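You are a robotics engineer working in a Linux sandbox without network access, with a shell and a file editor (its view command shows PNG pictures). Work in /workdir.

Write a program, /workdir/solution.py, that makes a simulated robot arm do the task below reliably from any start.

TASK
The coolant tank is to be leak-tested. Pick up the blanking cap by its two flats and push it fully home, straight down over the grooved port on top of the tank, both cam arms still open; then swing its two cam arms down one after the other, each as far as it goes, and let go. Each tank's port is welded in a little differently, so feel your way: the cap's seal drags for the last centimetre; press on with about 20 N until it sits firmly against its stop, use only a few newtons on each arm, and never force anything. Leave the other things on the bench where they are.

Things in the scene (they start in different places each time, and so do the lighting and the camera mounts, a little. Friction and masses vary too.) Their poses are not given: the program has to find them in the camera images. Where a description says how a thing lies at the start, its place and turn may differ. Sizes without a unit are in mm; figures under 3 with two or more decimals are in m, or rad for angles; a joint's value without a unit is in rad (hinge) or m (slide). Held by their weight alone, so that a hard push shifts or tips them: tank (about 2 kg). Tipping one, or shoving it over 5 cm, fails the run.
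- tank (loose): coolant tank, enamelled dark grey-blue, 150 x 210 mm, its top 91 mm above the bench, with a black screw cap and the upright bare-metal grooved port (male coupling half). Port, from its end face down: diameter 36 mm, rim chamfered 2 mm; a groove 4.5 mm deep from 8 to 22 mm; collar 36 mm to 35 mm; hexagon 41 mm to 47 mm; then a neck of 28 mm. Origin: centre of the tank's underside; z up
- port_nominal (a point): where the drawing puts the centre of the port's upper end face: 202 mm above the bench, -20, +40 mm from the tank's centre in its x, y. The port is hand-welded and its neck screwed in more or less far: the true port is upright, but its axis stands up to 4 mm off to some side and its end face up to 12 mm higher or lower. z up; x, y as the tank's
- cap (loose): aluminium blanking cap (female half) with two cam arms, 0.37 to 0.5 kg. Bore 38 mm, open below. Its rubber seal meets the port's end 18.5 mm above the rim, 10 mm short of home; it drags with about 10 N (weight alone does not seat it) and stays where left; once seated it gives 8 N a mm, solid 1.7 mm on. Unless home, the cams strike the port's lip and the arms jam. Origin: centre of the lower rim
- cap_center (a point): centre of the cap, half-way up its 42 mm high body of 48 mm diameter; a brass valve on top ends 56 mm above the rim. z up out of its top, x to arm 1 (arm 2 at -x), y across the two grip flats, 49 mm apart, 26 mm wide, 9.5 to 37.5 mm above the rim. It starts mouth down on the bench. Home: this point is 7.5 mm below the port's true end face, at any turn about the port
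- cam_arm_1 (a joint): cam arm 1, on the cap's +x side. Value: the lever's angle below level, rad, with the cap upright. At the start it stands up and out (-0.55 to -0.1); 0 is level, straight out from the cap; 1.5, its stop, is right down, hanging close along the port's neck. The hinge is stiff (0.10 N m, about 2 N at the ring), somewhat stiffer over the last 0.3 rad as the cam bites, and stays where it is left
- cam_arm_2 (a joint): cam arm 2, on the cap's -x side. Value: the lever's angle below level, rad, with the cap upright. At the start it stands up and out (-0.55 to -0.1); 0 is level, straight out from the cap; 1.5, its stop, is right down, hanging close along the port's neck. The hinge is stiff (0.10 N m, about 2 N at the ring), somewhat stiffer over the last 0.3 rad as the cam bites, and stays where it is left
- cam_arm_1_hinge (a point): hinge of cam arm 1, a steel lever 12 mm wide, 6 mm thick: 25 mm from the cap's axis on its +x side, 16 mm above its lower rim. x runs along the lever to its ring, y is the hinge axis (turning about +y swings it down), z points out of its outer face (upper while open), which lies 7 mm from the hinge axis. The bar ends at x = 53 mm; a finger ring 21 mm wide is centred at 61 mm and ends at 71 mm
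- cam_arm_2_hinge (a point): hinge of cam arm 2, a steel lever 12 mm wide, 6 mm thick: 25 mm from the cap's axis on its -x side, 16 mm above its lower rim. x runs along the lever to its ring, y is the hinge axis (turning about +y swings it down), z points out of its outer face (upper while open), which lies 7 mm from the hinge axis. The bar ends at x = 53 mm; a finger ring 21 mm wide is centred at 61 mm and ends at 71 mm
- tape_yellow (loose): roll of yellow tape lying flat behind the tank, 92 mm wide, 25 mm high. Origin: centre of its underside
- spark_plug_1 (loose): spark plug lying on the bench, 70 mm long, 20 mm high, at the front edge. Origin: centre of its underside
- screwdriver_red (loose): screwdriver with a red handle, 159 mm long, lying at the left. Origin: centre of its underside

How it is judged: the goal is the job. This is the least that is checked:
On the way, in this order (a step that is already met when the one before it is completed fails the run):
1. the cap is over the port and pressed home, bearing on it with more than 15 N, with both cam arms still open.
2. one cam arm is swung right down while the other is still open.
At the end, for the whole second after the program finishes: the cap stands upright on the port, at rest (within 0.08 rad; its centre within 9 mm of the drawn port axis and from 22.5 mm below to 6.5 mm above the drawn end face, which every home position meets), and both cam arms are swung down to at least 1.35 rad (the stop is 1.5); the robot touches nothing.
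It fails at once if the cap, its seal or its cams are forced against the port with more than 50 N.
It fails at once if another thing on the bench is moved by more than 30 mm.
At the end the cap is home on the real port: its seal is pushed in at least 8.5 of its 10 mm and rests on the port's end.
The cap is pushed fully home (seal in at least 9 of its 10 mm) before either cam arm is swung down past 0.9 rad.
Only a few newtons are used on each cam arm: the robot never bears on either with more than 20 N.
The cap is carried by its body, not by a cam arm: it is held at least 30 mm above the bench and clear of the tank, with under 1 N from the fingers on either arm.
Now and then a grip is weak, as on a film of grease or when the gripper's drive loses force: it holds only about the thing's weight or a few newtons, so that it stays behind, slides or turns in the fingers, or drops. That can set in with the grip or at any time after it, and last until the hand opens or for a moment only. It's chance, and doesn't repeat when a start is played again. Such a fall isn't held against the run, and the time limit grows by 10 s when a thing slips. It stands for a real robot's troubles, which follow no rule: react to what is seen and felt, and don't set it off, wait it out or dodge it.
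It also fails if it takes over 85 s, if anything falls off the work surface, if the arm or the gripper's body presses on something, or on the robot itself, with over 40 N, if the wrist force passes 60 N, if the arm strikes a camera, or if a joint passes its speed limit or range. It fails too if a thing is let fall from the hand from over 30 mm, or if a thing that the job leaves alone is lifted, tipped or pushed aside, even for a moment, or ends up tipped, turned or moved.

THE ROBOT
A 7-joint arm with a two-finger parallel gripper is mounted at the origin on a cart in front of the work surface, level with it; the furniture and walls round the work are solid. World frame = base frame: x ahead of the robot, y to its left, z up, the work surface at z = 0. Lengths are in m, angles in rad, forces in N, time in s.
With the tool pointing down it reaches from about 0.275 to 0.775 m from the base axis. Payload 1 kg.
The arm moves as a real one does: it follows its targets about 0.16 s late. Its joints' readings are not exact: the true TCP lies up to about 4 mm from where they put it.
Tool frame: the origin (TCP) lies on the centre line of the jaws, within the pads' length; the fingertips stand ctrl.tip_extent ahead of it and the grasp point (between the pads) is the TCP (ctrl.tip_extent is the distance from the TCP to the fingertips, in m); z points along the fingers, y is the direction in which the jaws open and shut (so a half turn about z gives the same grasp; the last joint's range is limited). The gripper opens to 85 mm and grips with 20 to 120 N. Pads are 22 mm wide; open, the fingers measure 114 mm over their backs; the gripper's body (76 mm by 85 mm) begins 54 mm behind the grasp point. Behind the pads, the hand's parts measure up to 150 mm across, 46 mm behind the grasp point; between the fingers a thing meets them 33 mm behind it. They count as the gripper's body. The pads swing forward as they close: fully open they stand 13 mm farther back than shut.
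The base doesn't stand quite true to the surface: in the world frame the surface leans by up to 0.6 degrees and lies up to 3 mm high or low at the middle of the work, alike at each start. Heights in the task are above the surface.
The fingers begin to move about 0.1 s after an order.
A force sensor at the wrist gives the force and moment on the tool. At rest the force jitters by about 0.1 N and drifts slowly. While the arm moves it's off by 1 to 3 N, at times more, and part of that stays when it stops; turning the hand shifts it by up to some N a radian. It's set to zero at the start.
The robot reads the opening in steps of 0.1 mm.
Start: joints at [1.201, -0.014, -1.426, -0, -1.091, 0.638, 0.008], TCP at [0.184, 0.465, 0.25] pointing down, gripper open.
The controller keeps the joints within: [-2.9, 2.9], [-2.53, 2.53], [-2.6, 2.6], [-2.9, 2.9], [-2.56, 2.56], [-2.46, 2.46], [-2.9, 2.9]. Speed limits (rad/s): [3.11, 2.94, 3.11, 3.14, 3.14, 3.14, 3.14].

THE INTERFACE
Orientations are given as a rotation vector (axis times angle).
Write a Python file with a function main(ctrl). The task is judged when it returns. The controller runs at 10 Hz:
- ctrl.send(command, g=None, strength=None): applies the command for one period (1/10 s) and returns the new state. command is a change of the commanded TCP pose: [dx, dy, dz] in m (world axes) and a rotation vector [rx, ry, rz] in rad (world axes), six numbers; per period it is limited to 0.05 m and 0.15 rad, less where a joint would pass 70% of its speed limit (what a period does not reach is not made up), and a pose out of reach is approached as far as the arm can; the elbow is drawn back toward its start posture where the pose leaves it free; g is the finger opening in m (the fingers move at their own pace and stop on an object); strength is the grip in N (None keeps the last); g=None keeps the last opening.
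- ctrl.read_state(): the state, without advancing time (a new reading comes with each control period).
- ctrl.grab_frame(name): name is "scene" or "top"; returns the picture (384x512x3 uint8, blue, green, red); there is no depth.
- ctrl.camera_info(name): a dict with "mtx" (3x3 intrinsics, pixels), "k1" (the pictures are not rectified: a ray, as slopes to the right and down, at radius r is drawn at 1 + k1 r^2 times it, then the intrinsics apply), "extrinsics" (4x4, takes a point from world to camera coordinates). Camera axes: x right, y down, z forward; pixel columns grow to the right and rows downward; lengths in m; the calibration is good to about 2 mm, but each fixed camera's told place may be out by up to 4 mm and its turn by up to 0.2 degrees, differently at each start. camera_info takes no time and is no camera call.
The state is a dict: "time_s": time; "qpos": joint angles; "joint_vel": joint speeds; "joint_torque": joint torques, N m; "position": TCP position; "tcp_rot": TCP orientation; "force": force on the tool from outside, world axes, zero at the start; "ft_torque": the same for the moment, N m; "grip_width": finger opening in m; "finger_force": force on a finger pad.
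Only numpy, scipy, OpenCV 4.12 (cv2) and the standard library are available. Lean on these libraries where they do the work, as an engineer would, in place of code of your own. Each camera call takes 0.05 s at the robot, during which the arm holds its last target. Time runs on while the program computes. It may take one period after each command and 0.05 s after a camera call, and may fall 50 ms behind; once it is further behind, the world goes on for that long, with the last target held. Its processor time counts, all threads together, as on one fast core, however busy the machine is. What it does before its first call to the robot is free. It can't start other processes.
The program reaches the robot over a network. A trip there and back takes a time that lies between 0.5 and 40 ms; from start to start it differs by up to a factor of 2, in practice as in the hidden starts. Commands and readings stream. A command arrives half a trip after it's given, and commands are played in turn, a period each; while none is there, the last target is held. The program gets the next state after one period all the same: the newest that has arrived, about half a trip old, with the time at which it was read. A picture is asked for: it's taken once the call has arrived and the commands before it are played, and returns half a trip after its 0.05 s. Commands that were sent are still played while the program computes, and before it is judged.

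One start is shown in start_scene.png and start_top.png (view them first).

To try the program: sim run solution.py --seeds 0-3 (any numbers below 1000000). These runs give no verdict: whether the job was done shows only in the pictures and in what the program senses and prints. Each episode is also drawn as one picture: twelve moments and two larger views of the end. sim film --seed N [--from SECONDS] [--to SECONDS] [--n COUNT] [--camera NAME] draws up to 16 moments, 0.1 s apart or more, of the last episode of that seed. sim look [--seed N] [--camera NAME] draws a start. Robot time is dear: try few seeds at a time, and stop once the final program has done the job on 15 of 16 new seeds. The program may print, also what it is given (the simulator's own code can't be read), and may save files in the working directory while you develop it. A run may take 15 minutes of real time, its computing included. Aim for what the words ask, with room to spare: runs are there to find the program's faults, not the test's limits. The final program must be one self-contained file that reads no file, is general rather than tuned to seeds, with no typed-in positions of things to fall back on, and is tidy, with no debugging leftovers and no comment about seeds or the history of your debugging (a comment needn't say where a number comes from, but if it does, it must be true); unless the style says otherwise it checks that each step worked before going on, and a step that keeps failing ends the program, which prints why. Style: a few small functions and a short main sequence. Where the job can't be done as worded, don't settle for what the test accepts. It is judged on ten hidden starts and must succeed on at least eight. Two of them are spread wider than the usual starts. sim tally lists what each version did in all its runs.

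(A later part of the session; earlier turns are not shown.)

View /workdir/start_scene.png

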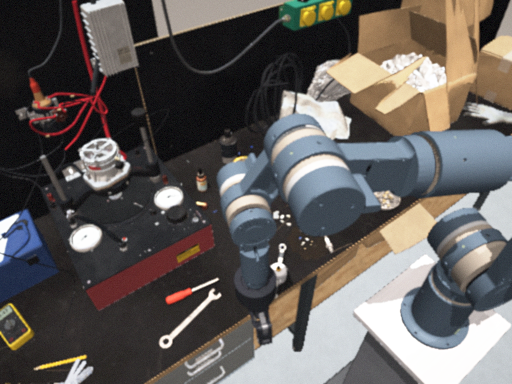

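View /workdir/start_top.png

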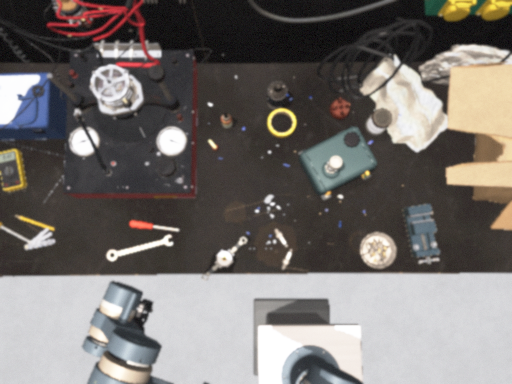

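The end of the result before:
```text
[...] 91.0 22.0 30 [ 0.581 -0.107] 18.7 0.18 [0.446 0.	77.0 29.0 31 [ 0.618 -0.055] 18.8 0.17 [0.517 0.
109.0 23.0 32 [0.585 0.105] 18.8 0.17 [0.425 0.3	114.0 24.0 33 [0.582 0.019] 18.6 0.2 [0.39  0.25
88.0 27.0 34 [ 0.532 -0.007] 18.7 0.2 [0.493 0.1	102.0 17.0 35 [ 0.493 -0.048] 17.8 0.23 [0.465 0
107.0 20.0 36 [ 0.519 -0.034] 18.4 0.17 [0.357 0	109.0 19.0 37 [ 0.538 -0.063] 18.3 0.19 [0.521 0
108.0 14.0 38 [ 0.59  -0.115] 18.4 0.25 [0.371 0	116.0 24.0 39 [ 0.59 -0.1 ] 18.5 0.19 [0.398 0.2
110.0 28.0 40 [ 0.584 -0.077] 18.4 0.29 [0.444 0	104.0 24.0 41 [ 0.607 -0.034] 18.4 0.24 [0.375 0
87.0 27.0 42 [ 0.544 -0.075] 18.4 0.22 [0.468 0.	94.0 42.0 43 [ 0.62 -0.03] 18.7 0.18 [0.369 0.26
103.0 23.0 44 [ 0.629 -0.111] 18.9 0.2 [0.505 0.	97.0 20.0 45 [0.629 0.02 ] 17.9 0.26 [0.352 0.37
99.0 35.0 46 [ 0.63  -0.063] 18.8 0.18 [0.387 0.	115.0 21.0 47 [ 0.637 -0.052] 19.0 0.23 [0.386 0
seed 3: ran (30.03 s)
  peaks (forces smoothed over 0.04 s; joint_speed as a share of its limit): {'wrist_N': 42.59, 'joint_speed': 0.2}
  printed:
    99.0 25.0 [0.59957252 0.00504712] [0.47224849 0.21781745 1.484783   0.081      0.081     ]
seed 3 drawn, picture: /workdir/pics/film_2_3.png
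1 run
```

```bash
cd /workdir; cat > dev/show.py <<'E'
import pickle,sys,numpy as np
from scipy.spatial.transform import Rotation as R
np.set_printoptions(suppress=True,linewidth=200)
L=pickle.load(open(sys.argv[1],'rb')); a=float(sys.argv[2]) if len(sys.argv)>2 else 0; b=float(sys.argv[3]) if len(sys.argv)>3 else 999
f=lambda v,k,n:' '.join(f'{x*k:{n}}' for x in v)
for s in L:
    if a<=s['time_s']<=b: print(f"{s['time_s']:5.2f} {s.get('tag',''):6s} p {f(s['position'],1e3,'6.1f')} e {f(s['position']-s['cmd'],1e3,'5.1f')} F {f(s['force'],1,'5.1f')} M {f(s['ft_torque'],1e3,'5.0f')} w {s['grip_width']*1e3:.1f} ff {s['finger_force']:.0f}")
E
python3 dev/show.py dev/log.pkl
```

View /workdir/pics/film_2_3.png

```text
 0.28 go     p  184.3  464.5  249.7 e  -1.3   1.2   0.6 F  -0.1  -0.1  -0.1 M    -2     1    -6 w 85.4 ff 0
 0.38 go     p  184.5  464.4  249.7 e  -5.0   4.4   2.4 F  -0.2   0.4  -0.6 M    10    29     3 w 85.4 ff 0
 0.48 go     p  187.2  463.1  248.8 e  -8.6   8.5   4.3 F  -0.1  -1.0   0.1 M    11    18    -8 w 85.4 ff 0
 0.58 go     p  192.4  459.1  246.3 e -11.7  11.6   5.5 F  -0.8   1.2   0.2 M    14    19     2 w 85.4 ff 0
 0.68 go     p  199.5  452.3  243.1 e -14.8  13.5   6.9 F  -0.2   0.5  -0.3 M    -8    17    -1 w 85.4 ff 0
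 0.78 go     p  208.6  444.4  239.3 e -17.5  15.8   8.4 F  -0.9   0.0  -1.8 M     6    16     5 w 85.4 ff 0
 0.88 go     p  219.4  435.3  234.6 e -20.0  18.0   9.7 F   0.3   1.3  -0.3 M     2    14    -4 w 85.4 ff 0
 0.98 go     p  231.7  424.8  229.1 e -22.1  20.0  10.8 F   0.3   0.6  -0.8 M     5     8     5 w 85.4 ff 0
 1.08 go     p  245.4  413.1  223.0 e -24.0  21.6  11.6 F   0.2  -1.0  -2.3 M     0    17     9 w 85.4 ff 0
 1.18 go     p  260.2  400.5  216.4 e -25.5  22.8  12.3 F   0.1  -0.9  -1.1 M    -2    26     1 w 85.4 ff 0
 1.28 go     p  275.7  386.7  209.2 e -26.8  23.4  12.8 F   0.3  -0.2  -0.8 M     5     7     5 w 85.4 ff 0
 1.38 go     p  291.4  371.8  201.7 e -28.2  23.2  13.0 F  -0.9  -0.5   1.0 M    -8     4     5 w 85.4 ff 0
 1.48 go     p  307.9  356.9  194.7 e -29.0  23.2  13.7 F   0.9  -0.3  -1.7 M    -4     2     3 w 85.4 ff 0
 1.58 go     p  325.3  342.7  189.2 e -28.7  23.6  15.9 F  -1.5  -1.0   0.9 M     1     1     3 w 85.4 ff 0
 1.68 go     p  342.7  328.3  182.8 e -28.2  23.6  17.1 F   1.7   0.1   0.9 M   -12     4    -0 w 85.4 ff 0
 1.78 go     p  359.7  313.7  175.2 e -27.5  23.0  16.8 F   0.2  -0.1  -0.8 M   -17     3     6 w 85.4 ff 0
 1.88 go     p  376.2  299.4  167.6 e -26.5  22.0  16.2 F  -0.5  -1.7  -2.7 M   -23     5    12 w 85.4 ff 0
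 1.98 go     p  391.7  285.5  159.8 e -25.4  20.5  15.0 F   1.1  -0.4  -0.1 M    -9   -12    -1 w 85.4 ff 0
 2.08 go     p  405.5  271.6  151.2 e -25.0  18.0  12.4 F  -1.3   0.2   0.5 M   -16   -11     2 w 85.4 ff 0
 2.18 go     p  418.1  258.8  143.3 e -24.2  15.3   9.8 F  -0.3  -0.3  -1.4 M   -22     1     0 w 85.4 ff 0
 2.28 go     p  430.8  247.9  137.5 e -21.7  13.1   8.6 F   1.1  -0.1  -0.2 M   -13   -13     3 w 85.4 ff 0
 2.38 go     p  442.1  238.3  132.7 e -18.7  10.7   7.6 F  -0.7   0.4   1.0 M   -18   -18    -0 w 85.4 ff 0
 2.48 go     p  451.5  230.2  128.4 e -15.5   7.9   6.1 F  -0.6  -1.1  -0.9 M   -37    -2    -6 w 85.4 ff 0
 2.58 go     p  459.8  224.3  125.1 e -11.1   5.3   4.5 F   0.5  -0.5  -1.8 M   -23   -12    -0 w 85.4 ff 0
 2.68 go     p  466.4  220.6  122.9 e  -5.8   2.8   2.9 F   0.2  -0.4  -1.6 M   -28   -20     4 w 85.4 ff 0
 2.78 down   p  470.1  218.6  121.4 e  -2.1   0.8   3.4 F   0.2  -0.9  -0.3 M   -21   -12     3 w 85.4 ff 0
 2.88 down   p  471.6  218.0  119.9 e  -0.7   0.2   7.5 F  -0.3  -0.8  -0.4 M   -18     4    -6 w 85.4 ff 0
 2.98 down   p  473.8  218.9  118.0 e   1.6   1.1  14.1 F  -0.0  -0.2  -0.6 M   -15     4    -1 w 85.4 ff 0
 3.08 down   p  475.5  219.6  113.0 e   3.3   1.8  19.4 F  -1.5  -0.1  -0.5 M    -4    -7     1 w 85.4 ff 0
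 3.18 down   p  474.3  219.1  102.5 e   2.0   1.3  20.5 F  -0.8   0.3  -0.8 M    -6     4     4 w 85.4 ff 0
 3.28 down   p  472.9  218.5   90.1 e   0.6   0.7  20.1 F   1.0  -0.3  -0.6 M   -20    -2     0 w 85.4 ff 0
 3.38 down   p  472.4  218.2   78.0 e   0.2   0.3  19.5 F  -1.1  -0.9  -0.8 M   -17     3     2 w 85.4 ff 0
 3.48 down   p  472.4  218.1   66.3 e   0.1   0.3  18.2 F  -0.2   0.4   0.2 M    -6    -6    -3 w 85.4 ff 0
 3.58 down   p  472.3  218.0   55.4 e   0.1   0.2  15.7 F  -1.2   0.1  -0.4 M    -9     1    -4 w 85.4 ff 0
 3.68 down   p  472.2  217.9   45.9 e  -0.1   0.1  11.8 F   0.1  -0.1  -0.2 M   -14    -3    -0 w 85.4 ff 0
 3.78 down   p  472.1  217.9   38.7 e  -0.2   0.0   6.7 F   0.4  -0.4  -0.1 M   -15    -1     0 w 85.4 ff 0
 3.88 down   p  472.0  217.8   34.5 e  -0.2   0.0   2.5 F  -0.4   0.2  -0.7 M    -9     3     2 w 85.4 ff 0
 3.98 down   p  472.3  218.1   33.2 e   0.0   0.3   1.2 F  -0.1  -0.1  -0.5 M    -2     3     3 w 85.4 ff 0
 4.08 down   p  472.6  218.3   33.2 e   0.3   0.5   1.2 F  -0.4   0.1  -0.3 M    -5    -1     4 w 85.4 ff 0
 4.18 down   p  472.7  218.4   33.2 e   0.4   0.6   1.2 F  -0.2   0.1  -0.5 M    -8    -1    -0 w 85.4 ff 0
 4.28 down   p  472.7  218.4   33.2 e   0.5   0.6   1.2 F  -0.3   0.1  -0.2 M    -7    -0    -3 w 85.4 ff 0
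 4.38 down   p  472.7  218.4   33.2 e   0.5   0.6   1.2 F  -0.4  -0.1  -0.1 M    -6     1    11 w 85.4 ff 0
 4.48 close  p  472.4  218.3   32.9 e   0.2   0.5   0.9 F  -0.4   0.2   0.0 M    -7     7     6 w 85.4 ff 0
 4.58 close  p  472.2  218.2   32.5 e  -0.0   0.4   0.5 F  -0.5  -0.2  -0.1 M   -12    -0     5 w 74.4 ff 0
 4.68 close  p  472.2  218.2   32.4 e  -0.1   0.3   0.4 F  -0.3   0.0  -0.1 M    -5     3     7 w 60.3 ff 0
 4.78 close  p  472.8  218.4   32.7 e   0.6   0.6   0.7 F   1.3  -0.2  26.2 M     6  -203    -3 w 48.0 ff 63
 4.88 close  p  472.9  218.5   32.7 e   0.7   0.6   0.7 F  -1.8  -1.7  26.4 M  -272   333     6 w 48.0 ff 63
 4.98 close  p  472.9  218.5   32.7 e   0.7   0.6   0.7 F  -1.8  -1.5  26.3 M  -270   325     3 w 48.0 ff 63
 5.08 close  p  472.9  218.5   32.7 e   0.7   0.6   0.7 F  -1.8  -1.7  26.3 M  -269   336     6 w 48.0 ff 63
 5.18 close  p  472.9  218.5   32.7 e   0.6   0.6   0.7 F  -1.8  -1.5  26.2 M  -270   329    13 w 48.0 ff 63
 5.28 close  p  472.9  218.5   32.7 e   0.7   0.6   0.7 F  -1.7  -1.6  26.2 M  -280   337    10 w 48.0 ff 63
 5.38 close  p  472.9  218.5   32.7 e   0.7   0.6   0.7 F  -1.7  -1.6  26.2 M  -270   334     7 w 48.0 ff 63
 5.48 close  p  472.9  218.5   32.7 e   0.7   0.6   0.7 F  -1.8  -1.7  26.3 M  -265   330     4 w 48.0 ff 63
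 5.58 close  p  472.9  218.5   32.7 e   0.7   0.6   0.7 F  -1.7  -1.5  26.3 M  -268   335     6 w 48.0 ff 63
 5.68 close  p  472.9  218.5   32.7 e   0.7   0.6   0.7 F  -1.8  -1.6  26.2 M  -264   334     8 w 48.0 ff 63
 5.78 close  p  472.9  218.5   32.7 e   0.7   0.6   0.7 F  -1.7  -1.6  26.3 M  -265   333     9 w 48.0 ff 63
 5.88 close  p  472.9  218.5   32.7 e   0.7   0.6   0.7 F  -1.7  -1.4  26.2 M  -270   337     6 w 48.0 ff 63
 5.98 bench  p  472.9  218.5   32.7 e   0.7   0.6   1.0 F  -1.8  -1.5  26.4 M  -276   339    12 w 48.0 ff 63
 6.08 bench  p  472.9  218.5   32.7 e   0.6   0.6   1.0 F  -1.8  -1.6  26.2 M  -268   331     7 w 48.0 ff 63
 6.18 bench  p  472.9  218.5   32.7 e   0.6   0.6   1.0 F  -1.7  -1.5  26.3 M  -271   337     6 w 48.0 ff 63
 6.28 bench  p  472.9  218.5   32.7 e   0.6   0.6   1.0 F  -1.6  -1.6  26.2 M  -272   334     5 w 48.0 ff 63
 6.38 bench  p  472.9  218.5   32.7 e   0.6   0.6   1.3 F  -1.7  -1.6  26.3 M  -270   332     4 w 48.0 ff 63
 6.48 bench  p  472.9  218.5   32.7 e   0.7   0.6   1.3 F  -1.8  -1.5  26.3 M  -266   325     7 w 48.0 ff 63
 6.58 bench  p  472.9  218.5   32.7 e   0.7   0.6   1.3 F  -1.7  -1.5  26.3 M  -274   336     8 w 48.0 ff 63
 6.68 bench  p  472.9  218.5   32.7 e   0.7   0.6   1.3 F  -1.8  -1.5  26.3 M  -276   334     5 w 48.0 ff 63
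 6.78 bench  p  472.9  218.5   32.7 e   0.7   0.6   1.6 F  -1.7  -1.6  26.3 M  -264   334    12 w 48.0 ff 63
 6.88 bench  p  472.9  218.5   32.7 e   0.7   0.6   1.6 F  -1.7  -1.5  26.3 M  -269   337    12 w 48.0 ff 63
 6.98 bench  p  472.9  218.5   32.7 e   0.7   0.6   1.6 F  -1.7  -1.4  26.3 M  -269   331     4 w 48.0 ff 63
 7.08 bench  p  472.9  218.5   32.7 e   0.7   0.6   1.6 F  -1.7  -1.5  26.3 M  -274   333     7 w 48.0 ff 63
 7.18 bench  p  472.9  218.5   32.7 e   0.7   0.6   1.9 F  -1.7  -1.5  26.2 M  -271   331     4 w 48.0 ff 63
 7.28 bench  p  472.9  218.5   32.7 e   0.7   0.6   1.9 F  -1.7  -1.6  26.4 M  -272   328     8 w 48.0 ff 63
 7.38 bench  p  472.9  218.5   32.7 e   0.7   0.6   1.9 F  -1.8  -1.5  26.3 M  -275   333     9 w 48.0 ff 63
 7.48 bench  p  472.9  218.5   32.7 e   0.7   0.6   1.9 F  -1.8  -1.6  26.2 M  -272   339    -0 w 48.0 ff 63
 7.58 bench  p  472.9  218.5   32.7 e   0.7   0.6   2.2 F  -1.7  -1.6  26.3 M  -272   330     7 w 48.0 ff 63
 7.68 bench  p  472.9  218.5   32.7 e   0.7   0.6   2.2 F  -2.5  -1.8  26.7 M  -330   476    10 w 48.0 ff 63
 7.78 bench  p  472.9  218.5   32.7 e   0.7   0.6   2.2 F  -2.4  -1.9  26.6 M  -330   476     4 w 48.0 ff 63
 7.88 bench  p  472.9  218.5   32.7 e   0.7   0.6   2.2 F  -2.4  -1.9  26.7 M  -330   480    10 w 48.0 ff 63
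 7.98 bench  p  472.9  218.5   32.7 e   0.7   0.6   2.5 F  -2.5  -1.9  26.6 M  -330   478     4 w 48.0 ff 63
 8.08 bench  p  472.9  218.5   32.7 e   0.7   0.6   2.5 F  -2.4  -2.0  26.6 M  -331   484     7 w 48.0 ff 63
 8.18 bench  p  472.9  218.5   32.7 e   0.7   0.6   2.5 F  -2.4  -2.0  26.7 M  -327   477     9 w 48.0 ff 63
 8.28 bench  p  472.9  218.5   32.7 e   0.7   0.6   2.5 F  -2.4  -1.8  26.6 M  -329   480    10 w 48.0 ff 63
 8.38 bench  p  472.9  218.5   32.7 e   0.7   0.6   2.8 F  -2.7  -2.0  26.7 M  -347   512    13 w 48.0 ff 63
 8.48 bench  p  472.9  218.5   32.7 e   0.7   0.6   2.8 F  -3.2  -2.2  27.0 M  -387   642    13 w 48.0 ff 63
 8.58 bench  p  472.9  218.5   32.7 e   0.7   0.6   2.8 F  -3.2  -2.2  26.9 M  -386   632     9 w 48.0 ff 63
 8.68 bench  p  472.9  218.5   32.7 e   0.7   0.6   2.8 F  -3.2  -2.1  26.9 M  -389   635    13 w 48.0 ff 63
 8.78 bench  p  472.9  218.5   32.7 e   0.7   0.6   3.1 F  -3.2  -2.1  27.0 M  -383   635    11 w 48.0 ff 63
 8.88 bench  p  472.9  218.5   32.7 e   0.7   0.6   3.1 F  -3.3  -2.3  26.9 M  -380   636     8 w 48.0 ff 63
 8.98 bench  p  472.9  218.5   32.7 e   0.7   0.6   3.1 F  -3.4  -2.5  27.0 M  -414   703     8 w 48.0 ff 63
 9.08 bench  p  472.9  218.5   32.7 e   0.7   0.6   3.1 F  -3.8  -2.4  27.2 M  -438   780    17 w 48.0 ff 63
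 9.18 bench  p  472.9  218.5   32.7 e   0.7   0.6   3.4 F  -3.9  -2.6  27.2 M  -437   772    16 w 48.0 ff 63
 9.28 bench  p  472.9  218.5   32.7 e   0.7   0.6   3.4 F  -3.8  -2.6  27.2 M  -439   778    14 w 48.0 ff 63
 9.38 bench  p  472.9  218.5   32.7 e   0.7   0.6   3.4 F  -3.9  -2.5  27.2 M  -436   776    13 w 48.0 ff 63
 9.48 bench  p  472.9  218.5   32.7 e   0.7   0.6   3.4 F  -4.0  -2.5  27.3 M  -439   773    14 w 48.0 ff 63
 9.58 bench  p  472.9  218.5   32.7 e   0.7   0.6   3.7 F  -4.1  -2.7  31.6 M  -460   826    21 w 48.0 ff 63
 9.68 bench  p  472.9  218.5   32.6 e   0.7   0.6   3.6 F  -5.1  -3.1  34.3 M  -532  1008    20 w 48.0 ff 64
 9.78 bench  p  472.9  218.5   32.6 e   0.7   0.6   3.6 F  -5.1  -3.1  34.4 M  -539  1020    22 w 48.0 ff 64
 9.88 bench  p  472.9  218.5   32.7 e   0.7   0.7   3.7 F  -5.1  -3.2  34.5 M  -537  1012    15 w 48.0 ff 64
 9.98 bench  p  472.9  218.5   32.6 e   0.7   0.6   3.9 F  -5.1  -3.2  34.4 M  -539  1014    21 w 48.0 ff 64
10.08 bench  p  472.9  218.5   32.7 e   0.7   0.6   4.0 F  -5.1  -3.1  34.3 M  -543  1011    18 w 48.0 ff 64
10.18 bench  p  472.9  218.5   32.6 e   0.7   0.7   3.9 F  -5.5  -3.2  34.5 M  -566  1093    18 w 48.0 ff 64
10.28 bench  p  472.9  218.5   32.6 e   0.7   0.7   3.9 F  -5.8  -3.4  34.8 M  -584  1153    16 w 48.0 ff 64
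10.38 bench  p  472.9  218.5   32.6 e   0.7   0.7   4.2 F  -5.9  -3.4  34.7 M  -589  1154    22 w 48.0 ff 64
10.48 bench  p  472.9  218.5   32.6 e   0.7   0.7   4.2 F  -6.3  -3.7  41.4 M  -628  1232    18 w 48.0 ff 64
10.58 bench  p  472.9  218.5   32.6 e   0.7   0.6   4.2 F  -6.1  -3.7  41.3 M  -625  1224    25 w 48.0 ff 64
10.68 bench  p  472.9  218.5   32.6 e   0.7   0.6   4.2 F  -6.2  -3.7  41.2 M  -629  1227    30 w 48.0 ff 64
10.78 lift   p  472.9  218.5   32.6 e   0.7   0.7   2.1 F  -6.9  -4.0  41.6 M  -675  1371    29 w 48.0 ff 64
10.88 lift   p  472.9  218.5   32.6 e   0.7   0.7  -3.4 F  -6.9  -4.0  41.6 M  -673  1371    26 w 48.0 ff 64
10.98 lift   p  472.9  218.5   32.7 e   0.7   0.6 -11.3 F  -3.1  -2.3  25.7 M  -394   625    14 w 48.0 ff 63
11.08 lift   p  471.0  217.6   33.6 e  -1.2  -0.2 -19.9 F   0.4   1.0  -6.9 M    16   -78     3 w 47.8 ff 62
11.18 lift   p  467.6  216.0   39.7 e  -4.7  -1.8 -23.7 F  -0.5   0.8  -6.7 M   -64    88     0 w 47.8 ff 62
11.28 lift   p  470.0  217.1   52.5 e  -2.2  -0.7 -20.3 F  -0.7  -0.3  -6.0 M   -25   -24    -0 w 47.8 ff 62
11.38 lift   p  472.4  218.3   65.8 e   0.2   0.4 -15.0 F   0.5   0.3  -4.1 M   -14   -32    -0 w 47.8 ff 62
11.48 lift   p  473.0  218.5   75.9 e   0.7   0.7 -10.4 F  -1.3   0.3  -5.6 M   -21    -5    12 w 47.8 ff 62
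11.58 lift   p  472.8  218.4   82.9 e   0.6   0.6  -5.5 F  -0.6   0.2  -4.3 M   -27     7     9 w 47.8 ff 62
11.68 lift   p  472.7  218.4   86.9 e   0.5   0.6  -1.5 F  -0.2  -0.1  -5.1 M   -34    -6     3 w 47.8 ff 62
11.78 lift   p  472.5  218.3   88.3 e   0.2   0.5  -0.1 F  -0.6  -0.3  -5.3 M   -30    -9    -1 w 47.8 ff 62
11.88 lift   p  472.1  218.1   88.3 e  -0.1   0.3  -0.1 F   0.1  -0.1  -5.4 M   -29    -1    -6 w 47.8 ff 62
11.98 lift   p  472.0  218.1   88.3 e  -0.3   0.2  -0.1 F   0.0   0.1  -5.6 M   -21    -9    -1 w 47.8 ff 62
12.08 lift   p  471.9  218.0   88.3 e  -0.3   0.2  -0.1 F  -0.2  -0.0  -5.5 M   -24    -6    -1 w 47.8 ff 62
12.18 lift   p  472.1  218.1   88.6 e  -0.2   0.3   0.2 F  -0.2  -0.2  -5.3 M   -16   -17    -3 w 47.8 ff 62
12.28 lift   p  472.3  218.2   88.9 e   0.1   0.4   0.5 F  -0.1  -0.0  -5.1 M   -26    -8    -2 w 47.8 ff 62
12.38 lift   p  472.4  218.3   89.2 e   0.2   0.5   0.8 F  -0.1  -0.1  -5.3 M   -27    -5     1 w 47.8 ff 62
12.48 lift   p  472.4  218.3   89.2 e   0.2   0.5   0.8 F  -0.2  -0.2  -5.3 M   -24    -8    -2 w 47.8 ff 62
12.58 lift   p  472.4  218.3   89.2 e   0.2   0.5   0.8 F  -0.1  -0.2  -5.4 M   -20     2    -5 w 47.8 ff 62
12.68 lift   p  472.4  218.3   89.2 e   0.2   0.4  -2.9 F   0.1   0.1  -5.7 M   -13   -28     3 w 47.8 ff 62
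12.78 lift   p  471.7  218.0   90.9 e  -0.5   0.1 -11.7 F  -0.5   0.1  -5.8 M   -19     2     4 w 47.8 ff 62
12.88 lift   p  471.4  217.8   97.3 e  -0.9  -0.0 -21.0 F   0.3   0.1  -6.6 M   -24     5     3 w 47.8 ff 62
12.98 lift   p  471.7  217.9  109.9 e  -0.6   0.1 -28.2 F   0.6   0.6  -5.9 M   -21    -2     2 w 47.8 ff 62
13.08 lift   p  472.3  218.2  127.5 e   0.0   0.4 -33.0 F  -0.5  -0.5  -5.4 M   -20    -4     1 w 47.8 ff 62
13.18 lift   p  472.8  218.4  148.4 e   0.5   0.6 -35.8 F  -0.3   0.2  -6.4 M   -23   -10    -6 w 47.8 ff 62
13.28 lift   p  473.0  218.6  171.2 e   0.8   0.7 -36.8 F  -0.8  -1.9  -5.0 M   -21    -5    -8 w 47.8 ff 62
13.38 lift   p  473.1  218.6  194.7 e   0.9   0.8 -35.6 F   0.1  -1.4  -3.3 M   -29    -5     6 w 47.8 ff 62
13.48 lift   p  473.3  218.7  217.8 e   1.0   0.9 -32.2 F   1.2  -0.0  -5.3 M   -29     0    -0 w 47.8 ff 62
13.58 lift   p  473.4  218.7  239.3 e   1.1   0.9 -26.6 F  -1.2  -0.5  -7.5 M   -30    -1     4 w 47.8 ff 62
13.68 lift   p  473.4  218.8  257.5 e   1.2   0.9 -18.7 F  -0.3  -0.5  -4.6 M   -25    11    -0 w 47.8 ff 62
13.78 lift   p  473.5  218.8  271.1 e   1.3   1.0  -8.9 F  -0.4  -1.1  -2.6 M   -21    -2     2 w 47.8 ff 62
13.88 carry  p  473.3  218.6  278.5 e  -0.6   3.5  -1.5 F  -0.6  -0.6  -4.3 M    -3    12    -1 w 47.8 ff 62
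13.98 carry  p  473.5  217.0  280.9 e  -5.0   9.5   0.9 F  -1.2   0.8  -4.9 M    35    36     4 w 47.8 ff 62
14.08 carry  p  475.6  211.7  281.9 e  -9.9  16.0   1.9 F  -2.3   1.1  -4.8 M    49    51     8 w 47.8 ff 62
< truncated lines 140-147 >
...20.0  30.7   2.0 F  -1.2  -0.7  -4.1 M   -40   -16    -4 w 47.8 ff 62
14.98 carry  p  568.5   54.1  282.0 e -17.9  27.0   2.0 F   0.1  -0.3  -5.3 M   -63   -30     6 w 47.8 ff 62
15.08 carry  p  578.4   37.3  281.9 e -15.0  21.9   1.9 F  -0.7  -1.7  -4.9 M   -79   -34     5 w 47.8 ff 62
15.18 carry  p  586.7   23.4  281.8 e -11.2  15.6   1.8 F   0.5   0.2  -3.9 M   -95   -25     8 w 47.8 ff 62
15.28 carry  p  593.4   13.5  281.5 e  -6.1   8.4   1.5 F  -0.8  -1.0  -5.3 M  -100   -53     4 w 47.8 ff 62
15.38 carry  p  597.3    8.1  281.0 e  -2.3   3.0   1.0 F   0.9  -0.2  -5.2 M   -84   -50    -4 w 47.8 ff 62
15.48 carry  p  598.6    6.3  280.6 e  -1.0   1.3   0.6 F   0.3  -0.4  -5.5 M   -54   -29     1 w 47.8 ff 62
15.58 carry  p  598.9    6.1  280.7 e  -0.6   1.1   0.7 F  -0.1   0.0  -5.6 M   -36   -16     5 w 47.8 ff 62
15.68 carry  p  599.2    6.1  280.9 e  -0.4   1.0   0.9 F   0.3   0.1  -5.2 M   -23   -11    -1 w 47.8 ff 62
15.78 carry  p  599.4    5.9  280.9 e  -0.2   0.8   0.9 F   0.5  -0.1  -5.3 M   -24   -19    -5 w 47.8 ff 62
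15.88 carry  p  599.5    5.7  280.8 e  -0.0   0.6   0.8 F   0.3  -0.2  -5.2 M   -31   -16     0 w 47.8 ff 62
15.98 carry  p  599.6    5.6  280.7 e   0.0   0.5   0.7 F   0.4  -0.5  -4.9 M   -30   -16    -9 w 47.8 ff 62
16.08 carry  p  599.6    5.5  280.7 e   0.1   0.4   0.7 F   0.1  -0.2  -5.4 M   -30   -10    -1 w 47.8 ff 62
16.31 desc   p  599.8    5.4  280.7 e  -0.6   0.4   3.6 F   0.1  -0.3  -4.9 M   -28    -9     4 w 47.8 ff 62
16.41 desc   p  600.3    5.4  280.2 e  -2.1   0.4  10.0 F  -0.9  -0.5  -4.8 M   -29    13    -2 w 47.8 ff 62
16.51 desc   p  602.4    5.4  277.8 e  -2.4   0.4  16.0 F  -1.3  -0.4  -3.9 M   -26     2     8 w 47.8 ff 62
16.61 desc   p  604.9    5.4  270.6 e  -1.9   0.4  15.7 F  -0.3  -0.2  -3.8 M   -19   -21     1 w 47.8 ff 62
16.71 desc   p  605.6    5.4  261.1 e  -1.9   0.4   9.1 F   0.1  -1.3  -4.5 M   -38   -13    -1 w 47.8 ff 62
16.81 desc   p  606.4    5.4  254.6 e  -1.2   0.3   2.6 F  -0.4  -0.0  -6.8 M   -37   -11     1 w 47.8 ff 62
16.91 desc   p  607.1    5.4  252.8 e  -0.5   0.3   0.8 F  -0.5   0.6  -5.4 M   -24   -14    10 w 47.8 ff 62
17.01 desc   p  607.6    5.4  252.8 e   0.1   0.4   0.8 F  -0.2   0.3  -4.8 M   -20   -12     1 w 47.8 ff 62
17.11 desc   p  607.8    5.4  252.8 e   0.2   0.4   0.8 F   0.0   0.2  -4.9 M   -33    -6    -5 w 47.8 ff 62
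17.21 desc   p  607.9    5.4  252.8 e   0.3   0.4   0.8 F   0.1   0.2  -4.9 M   -24   -20    -2 w 47.8 ff 62
17.31 desc   p  607.9    5.4  252.8 e   0.3   0.4   0.8 F   0.1   0.3  -4.9 M   -20   -13     6 w 47.8 ff 62
17.41 desc   p  607.7    5.2  252.5 e   0.1   0.2   0.5 F  -0.3   0.2  -5.0 M   -25    -5     5 w 47.8 ff 62
17.51 desc   p  607.6    5.2  252.4 e   0.1   0.1   0.4 F  -0.3   0.3  -5.1 M   -22    -8     4 w 47.8 ff 62
17.61 feel   p  607.6    5.2  252.4 e   0.1   0.1   1.0 F  -0.3   0.3  -4.9 M   -20   -11    15 w 47.8 ff 62
17.71 feel   p  607.7    5.2  252.2 e   0.2   0.1   1.4 F   0.1   0.6  -4.7 M   -19   -13    -0 w 47.8 ff 62
17.81 feel   p  607.7    5.2  251.6 e   0.1   0.1   1.4 F  -0.3   0.5  -4.9 M   -17    -7    -0 w 47.8 ff 62
17.91 feel   p  607.7    5.2  251.0 e   0.1   0.1   1.4 F  -0.4   0.3  -5.3 M   -17    -9     9 w 47.8 ff 62
18.01 feel   p  607.7    5.2  250.4 e   0.1   0.1   1.4 F  -0.1   0.0  -5.1 M   -24   -11    -4 w 47.8 ff 62
18.11 feel   p  607.7    5.2  249.9 e   0.1   0.1   1.5 F  -0.3  -0.3  -5.2 M   -26   -10    -5 w 47.8 ff 62
18.21 feel   p  607.7    5.2  249.3 e   0.1   0.1   1.5 F   0.4  -0.5  -4.8 M   -33   -12     3 w 47.8 ff 62
18.31 feel   p  607.7    5.2  248.7 e   0.1   0.1   1.5 F   0.4  -0.1  -4.7 M   -23   -15    -1 w 47.8 ff 62
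18.41 feel   p  607.7    5.2  248.2 e   0.1   0.1   1.6 F   0.1  -0.5  -4.9 M   -32   -15    -3 w 47.8 ff 62
18.51 feel   p  607.7    5.2  247.6 e   0.1   0.1   1.6 F   0.6  -0.6  -4.9 M   -30   -12    -3 w 47.8 ff 62
18.61 feel   p  607.7    5.2  247.0 e   0.1   0.1   1.6 F   0.4  -0.1  -5.2 M   -26   -17    -6 w 47.8 ff 62
18.71 feel   p  607.7    5.2  246.5 e   0.1   0.1   1.7 F  -0.1   0.2  -5.6 M   -24    -7    -4 w 47.8 ff 62
18.81 feel   p  607.7    5.2  245.9 e   0.1   0.1   1.7 F   0.0   0.1  -5.4 M   -29   -10     5 w 47.8 ff 62
18.91 feel   p  607.7    5.2  245.4 e   0.1   0.1   1.8 F   0.3   0.2  -5.1 M   -26    -7    -3 w 47.8 ff 62
19.01 feel   p  607.7    5.2  244.8 e   0.1   0.1   1.8 F  -0.2  -0.1  -5.3 M   -36    -9    -3 w 47.8 ff 62
19.11 feel   p  607.7    5.2  244.2 e   0.2   0.1   1.8 F  -0.1   0.0  -5.2 M   -32    -8     1 w 47.8 ff 62
19.21 feel   p  607.7    5.2  243.7 e   0.2   0.1   1.9 F   0.1  -0.1  -5.2 M   -30   -11    -0 w 47.8 ff 62
19.31 feel   p  607.7    5.2  243.1 e   0.2   0.1   1.9 F  -0.1  -0.3  -5.1 M   -21    -6     0 w 47.8 ff 62
19.41 feel   p  607.7    5.2  242.6 e   0.2   0.1   2.0 F  -0.2  -0.5  -4.8 M   -32    -8     2 w 47.8 ff 62
19.51 feel   p  607.7    5.2  242.0 e   0.2   0.1   2.0 F   0.1  -0.6  -5.3 M   -28    -7    10 w 47.8 ff 62
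19.61 feel   p  607.7    5.2  241.5 e   0.2   0.1   2.1 F  -0.2  -0.2  -5.0 M   -30    -7     2 w 47.8 ff 62
19.71 feel   p  607.8    5.2  240.9 e   0.2   0.1   2.1 F   0.0  -0.2  -5.0 M   -22    -8     5 w 47.8 ff 62
19.81 feel   p  607.8    5.2  240.1 e   0.2   0.1   1.9 F   0.6  -0.5  -4.8 M   -27    -7     0 w 47.8 ff 62
19.91 feel   p  607.7    5.2  239.2 e   0.1   0.1   1.6 F  -0.1   0.2  -4.8 M   -21   -14     4 w 47.8 ff 62
20.01 feel   p  607.7    5.2  238.5 e   0.1   0.1   1.5 F  -0.1   0.5  -4.7 M   -18   -13     3 w 47.8 ff 62
20.11 feel   p  607.7    5.2  238.0 e   0.1   0.1   1.6 F  -0.3  -0.1  -5.4 M   -17    -9    -4 w 47.8 ff 62
20.21 feel   p  607.7    5.2  237.4 e   0.1   0.1   1.6 F  -0.5  -0.1  -4.9 M   -23    -8     6 w 47.8 ff 62
20.31 feel   p  607.7    5.2  236.8 e   0.1   0.1   1.6 F  -0.9   0.0  -5.3 M   -26    -6    12 w 47.8 ff 62
20.41 feel   p  607.7    5.2  236.2 e   0.1   0.1   1.6 F  -0.6  -0.0  -5.3 M   -23    -2     1 w 47.8 ff 62
20.51 feel   p  607.7    5.2  235.6 e   0.1   0.1   1.6 F  -0.5   0.0  -5.0 M   -28    -3    -2 w 47.8 ff 62
20.61 feel   p  607.7    5.2  235.0 e   0.1   0.1   1.6 F   0.1   0.1  -5.0 M   -24    -4    -5 w 47.8 ff 62
20.71 feel   p  607.7    5.2  234.4 e   0.1   0.1   1.6 F  -0.5  -0.4  -5.2 M   -27   -10     4 w 47.8 ff 62
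20.81 feel   p  607.7    5.2  233.8 e   0.1   0.1   1.6 F  -0.2  -0.2  -5.3 M   -24    -0     4 w 47.8 ff 62
20.91 feel   p  607.7    5.2  233.2 e   0.1   0.1   1.6 F   0.1  -0.1  -5.2 M   -32    -3     1 w 47.8 ff 62
21.01 feel   p  607.7    5.2  232.6 e   0.1   0.1   1.6 F   0.0   0.1  -5.4 M   -28   -12    -4 w 47.8 ff 62
21.11 feel   p  607.7    5.2  232.0 e   0.1   0.1   1.6 F  -0.3   0.0  -5.2 M   -29    -9     4 w 47.8 ff 62
21.21 feel   p  607.7    5.2  231.4 e   0.1   0.1   1.6 F   0.1  -0.1  -5.1 M   -30   -12     1 w 47.8 ff 62
21.31 feel   p  607.7    5.2  230.8 e   0.1   0.1   1.6 F  -0.2  -0.1  -5.0 M   -25    -6     3 w 47.8 ff 62
21.41 feel   p  607.7    5.2  230.2 e   0.1   0.1   1.6 F   0.0  -0.2  -4.9 M   -34   -11     0 w 47.8 ff 62
21.51 feel   p  607.7    5.2  229.6 e   0.1   0.1   1.6 F   0.1   0.0  -4.8 M   -23   -11     2 w 47.8 ff 62
21.61 feel   p  607.7    5.2  229.1 e   0.1   0.1   1.7 F  -0.4  -0.3  -3.6 M   -42    39     6 w 47.8 ff 62
21.71 feel   p  607.8    5.2  228.8 e   0.2   0.1   2.0 F  -0.5  -0.3  -0.9 M   -83   166    -4 w 47.8 ff 63
21.81 feel   p  607.8    5.3  228.5 e   0.3   0.2   1.7 F  -1.0  -0.7   2.7 M  -221   313    -7 w 47.8 ff 63
21.91 feel   p  607.9    5.3  228.3 e   0.3   0.2   1.5 F  -1.4  -0.4   4.3 M  -238   402    -8 w 47.8 ff 63
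22.01 feel   p  607.9    5.3  228.2 e   0.3   0.2   1.4 F  -1.6  -0.5   5.5 M  -237   458   -12 w 47.8 ff 64
22.11 feel   p  607.9    5.3  228.2 e   0.3   0.2   1.4 F  -1.5  -0.6   5.7 M  -244   472   -17 w 47.8 ff 64
22.21 feel   p  607.9    5.3  228.2 e   0.3   0.2   1.4 F  -1.6  -0.6   5.6 M  -239   473   -14 w 47.8 ff 64
22.31 feel   p  607.9    5.3  228.2 e   0.3   0.2   1.4 F  -1.7  -0.4   5.7 M  -250   490   -17 w 47.8 ff 64
22.41 up     p  607.9    5.3  228.2 e   0.3   0.2   0.4 F  -1.7  -0.5   5.8 M  -244   493   -15 w 47.8 ff 64
22.51 up     p  607.9    5.3  228.2 e   0.3   0.2  -1.5 F  -1.8  -0.4   5.8 M  -245   485   -11 w 47.8 ff 64
22.61 up     p  607.9    5.3  228.2 e   0.3   0.2  -2.6 F  -1.7  -0.6   5.7 M  -242   488   -22 w 47.8 ff 64
22.71 up     p  607.9    5.3  228.2 e   2.4  -1.8  -2.6 F  -1.8  -0.4   5.8 M  -242   493   -18 w 47.8 ff 64
22.81 up     p  607.9    5.3  228.2 e   6.2  -5.7  -2.6 F  -1.6  -0.6   5.9 M  -269   450    -9 w 47.8 ff 64
22.91 up     p  607.2    6.2  228.3 e   7.6  -6.8  -2.5 F   1.5  -2.2   8.7 M  -682  -158    44 w 47.8 ff 64
23.01 up     p  605.2    8.6  228.8 e   5.6  -4.5  -2.0 F   2.4  -2.3   7.8 M  -576  -229    40 w 47.8 ff 64
23.11 up     p  603.7   10.0  228.9 e   4.1  -3.1  -1.9 F   1.3  -1.7   7.7 M  -588  -224    40 w 47.8 ff 64
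23.21 up     p  603.4   10.3  229.0 e   3.8  -2.7  -1.8 F   1.6  -1.9   8.1 M  -638  -225    39 w 47.8 ff 64
23.31 up     p  603.4   10.3  229.0 e   3.8  -2.7  -1.8 F   1.7  -1.9   8.3 M  -650  -225    36 w 47.8 ff 64
23.41 feel   p  603.4   10.3  229.0 e   3.8  -2.7  -1.3 F   1.5  -2.0   8.5 M  -649  -208    35 w 47.8 ff 64
23.51 feel   p  603.4   10.3  228.9 e   3.8  -2.7  -0.9 F   1.2  -1.8  10.8 M  -635  -126    32 w 47.8 ff 64
23.61 feel   p  603.4   10.3  228.8 e   3.8  -2.7  -0.5 F   0.9  -1.8  13.0 M  -647   -13    22 w 47.8 ff 64
23.71 feel   p  603.4   10.3  228.8 e   3.8  -2.7  -0.5 F   0.5  -1.5  14.9 M  -643    43    22 w 47.8 ff 65
23.81 feel   p  603.4   10.3  228.8 e   3.8  -2.7  -0.5 F   0.3  -1.4  15.2 M  -652    77    23 w 47.8 ff 65
23.91 feel   p  603.4   10.3  228.8 e   3.8  -2.7  -0.5 F   0.3  -1.3  15.4 M  -645    98    16 w 47.8 ff 65
24.01 feel   p  603.4   10.3  228.8 e   3.8  -2.7  -0.5 F   0.2  -1.3  15.5 M  -647   113     9 w 47.8 ff 65
24.11 feel   p  603.4   10.3  228.8 e   3.8  -2.7  -0.5 F   0.1  -1.4  15.5 M  -646   121    21 w 47.8 ff 65
24.21 feel   p  603.4   10.3  228.8 e   3.8  -2.7  -0.5 F   0.1  -1.4  15.5 M  -640   127    13 w 47.8 ff 65
24.31 up     p  603.4   10.3  228.8 e   3.8  -2.7  -0.9 F   0.0  -1.5  15.4 M  -648   135    15 w 47.8 ff 65
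24.41 up     p  603.4   10.3  228.8 e   3.8  -2.7  -1.6 F   0.1  -1.3  15.5 M  -642   132    15 w 47.8 ff 65
24.51 up     p  603.4   10.3  228.8 e   3.8  -2.7  -2.0 F   0.1  -1.4  15.5 M  -637   136    14 w 47.8 ff 65
24.61 up     p  603.3   10.3  228.8 e   5.8  -0.7  -2.0 F   1.7  -1.6  12.2 M  -663  -209    33 w 47.8 ff 65
24.71 up     p  602.7   10.3  229.0 e   9.1   3.2  -1.8 F   3.1  -0.5   8.4 M  -203  -477    36 w 47.8 ff 64
24.81 up     p  600.3    9.7  228.9 e   8.7   4.6  -1.9 F   2.4   1.1   7.3 M    18  -521    28 w 47.8 ff 64
24.91 up     p  597.2    7.7  228.8 e   5.7   2.6  -2.0 F   1.5   1.2   6.9 M    93  -471    38 w 47.8 ff 64
25.01 up     p  595.6    6.3  228.7 e   4.0   1.3  -2.1 F   1.4   1.7   6.1 M   100  -423    23 w 47.8 ff 64
25.11 up     p  595.3    6.0  228.6 e   3.7   1.0  -2.2 F   1.4   2.0   6.0 M   147  -419    32 w 47.8 ff 64
25.21 up     p  595.3    6.0  228.6 e   3.7   0.9  -2.2 F   1.3   1.8   6.2 M   152  -413    41 w 47.8 ff 64
25.31 feel   p  595.3    6.0  228.6 e   3.7   0.9  -1.7 F   1.2   1.9   6.6 M   149  -401    32 w 47.8 ff 64
25.41 feel   p  595.3    6.0  228.5 e   3.7   0.9  -1.3 F   0.8   2.2   8.7 M   153  -360    32 w 47.8 ff 64
25.51 feel   p  595.3    6.0  228.3 e   3.7   0.9  -1.0 F   0.3   2.1  11.6 M   149  -287    22 w 47.8 ff 64
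25.61 feel   p  595.3    6.0  228.3 e   3.7   0.9  -1.0 F   0.1   2.2  11.7 M   148  -242    22 w 47.8 ff 64
25.71 feel   p  595.3    6.0  228.3 e   3.7   0.9  -1.0 F  -0.0   2.0  12.2 M   150  -235    24 w 47.8 ff 64
25.81 feel   p  595.3    6.0  228.3 e   3.8   0.9  -1.0 F  -0.0   2.2  12.3 M   148  -216    21 w 47.8 ff 64
25.91 feel   p  595.3    6.0  228.3 e   3.8   0.9  -1.0 F  -0.1   2.1  12.4 M   148  -198    24 w 47.8 ff 64
26.01 feel   p  595.3    6.0  228.3 e   3.8   0.9  -1.0 F  -0.2   2.1  12.2 M   148  -189    23 w 47.8 ff 64
26.11 feel   p  595.3    6.0  228.3 e   3.8   0.9  -1.0 F  -0.2   2.1  12.3 M   146  -187    25 w 47.8 ff 64
26.21 up     p  595.3    6.0  228.3 e   3.8   0.9  -1.4 F  -0.2   2.2  12.3 M   146  -191    27 w 47.8 ff 64
26.31 up     p  595.3    6.0  228.3 e   3.8   0.9  -2.1 F  -0.2   2.1  12.2 M   143  -185    20 w 47.8 ff 64
26.41 up     p  595.3    6.0  228.3 e   3.8   0.9  -2.5 F  -0.2   2.2  12.4 M   152  -183    17 w 47.8 ff 64
26.51 up     p  595.3    5.9  228.3 e   1.7   3.0  -2.5 F  -0.4   2.7  12.4 M   260  -174    24 w 47.8 ff 64
26.61 up     p  595.4    5.4  228.3 e  -2.1   6.2  -2.5 F  -0.5   2.7   7.6 M   365   -49    23 w 47.8 ff 64
26.71 up     p  595.5    2.7  228.2 e  -4.1   5.6  -2.6 F  -0.5   0.1   2.8 M    78   -28     4 w 47.8 ff 63
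26.81 up     p  596.8   -0.3  229.0 e  -2.8   2.6  -1.8 F   0.2  -0.3  -2.0 M    77    57    15 w 47.8 ff 63
26.91 up     p  598.7   -1.9  229.3 e  -0.8   1.1  -1.5 F   0.4  -0.3  -5.0 M   -55   -56    -4 w 47.8 ff 62
27.01 up     p  598.9   -2.1  229.5 e  -0.7   0.8  -1.3 F   0.1  -0.1  -5.1 M   -33   -10    -0 w 47.8 ff 62
27.11 up     p  599.1   -2.1  230.0 e  -0.4   0.8  -0.8 F   0.2  -0.2  -5.3 M   -25   -14    -3 w 47.8 ff 62
27.21 feel   p  599.4   -2.1  230.4 e  -0.2   0.8   0.1 F  -0.1  -0.3  -5.4 M   -31   -11     2 w 47.8 ff 62
27.31 feel   p  599.5   -2.1  230.5 e  -0.0   0.8   0.7 F  -0.3  -0.3  -5.3 M   -35    -9     1 w 47.8 ff 62
27.41 feel   p  599.6   -2.1  230.5 e   0.0   0.8   1.2 F  -0.2  -0.3  -5.5 M   -28    -0     3 w 47.8 ff 62
27.51 feel   p  599.7   -2.1  230.6 e   0.1   0.8   1.8 F  -0.3  -0.2  -5.4 M   -29    -2    10 w 47.8 ff 62
27.61 feel   p  599.8   -2.1  230.6 e   0.2   0.8   2.3 F  -0.0  -0.0  -5.5 M    -6    -7    -3 w 47.8 ff 62
27.71 feel   p  599.8   -2.5  230.6 e   0.3   0.5   2.8 F  -0.1  -0.7  -5.4 M   -45    -7     5 w 47.8 ff 62
27.81 feel   p  600.3   -2.6  230.6 e   0.7   0.4   3.3 F  -0.2  -0.9  -5.4 M   -42   -14     8 w 47.8 ff 62
27.91 feel   p  600.6   -2.6  230.2 e   1.1   0.3   3.4 F   0.2  -0.3  -5.3 M   -36   -21     0 w 47.8 ff 62
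28.01 feel   p  600.2   -2.7  228.9 e   0.7   0.3   2.6 F  -0.0  -1.0   0.0 M   -39   -77   -18 w 47.8 ff 63
28.11 feel   p  600.3   -2.7  228.8 e   0.8   0.2   2.5 F  -1.8  -0.8   6.2 M   129   259    35 w 47.8 ff 64
28.21 feel   p  600.4   -2.7  228.7 e   0.8   0.2   2.4 F  -2.3  -1.0   7.2 M   128   362    47 w 47.8 ff 64
28.31 feel   p  600.3   -2.7  228.7 e   0.8   0.2   2.4 F  -2.2  -0.9   7.5 M   120   343    42 w 47.8 ff 64
28.41 feel   p  600.3   -2.7  228.7 e   0.8   0.2   2.4 F  -2.3  -0.9   7.5 M   114   331    39 w 47.8 ff 64
28.51 feel   p  600.3   -2.7  228.7 e   0.8   0.2   2.4 F  -2.2  -0.9   7.6 M   126   334    40 w 47.8 ff 64
28.61 feel   p  600.3   -2.7  228.7 e   0.8   0.2   2.4 F  -2.2  -1.0   7.5 M   121   340    41 w 47.8 ff 64
```

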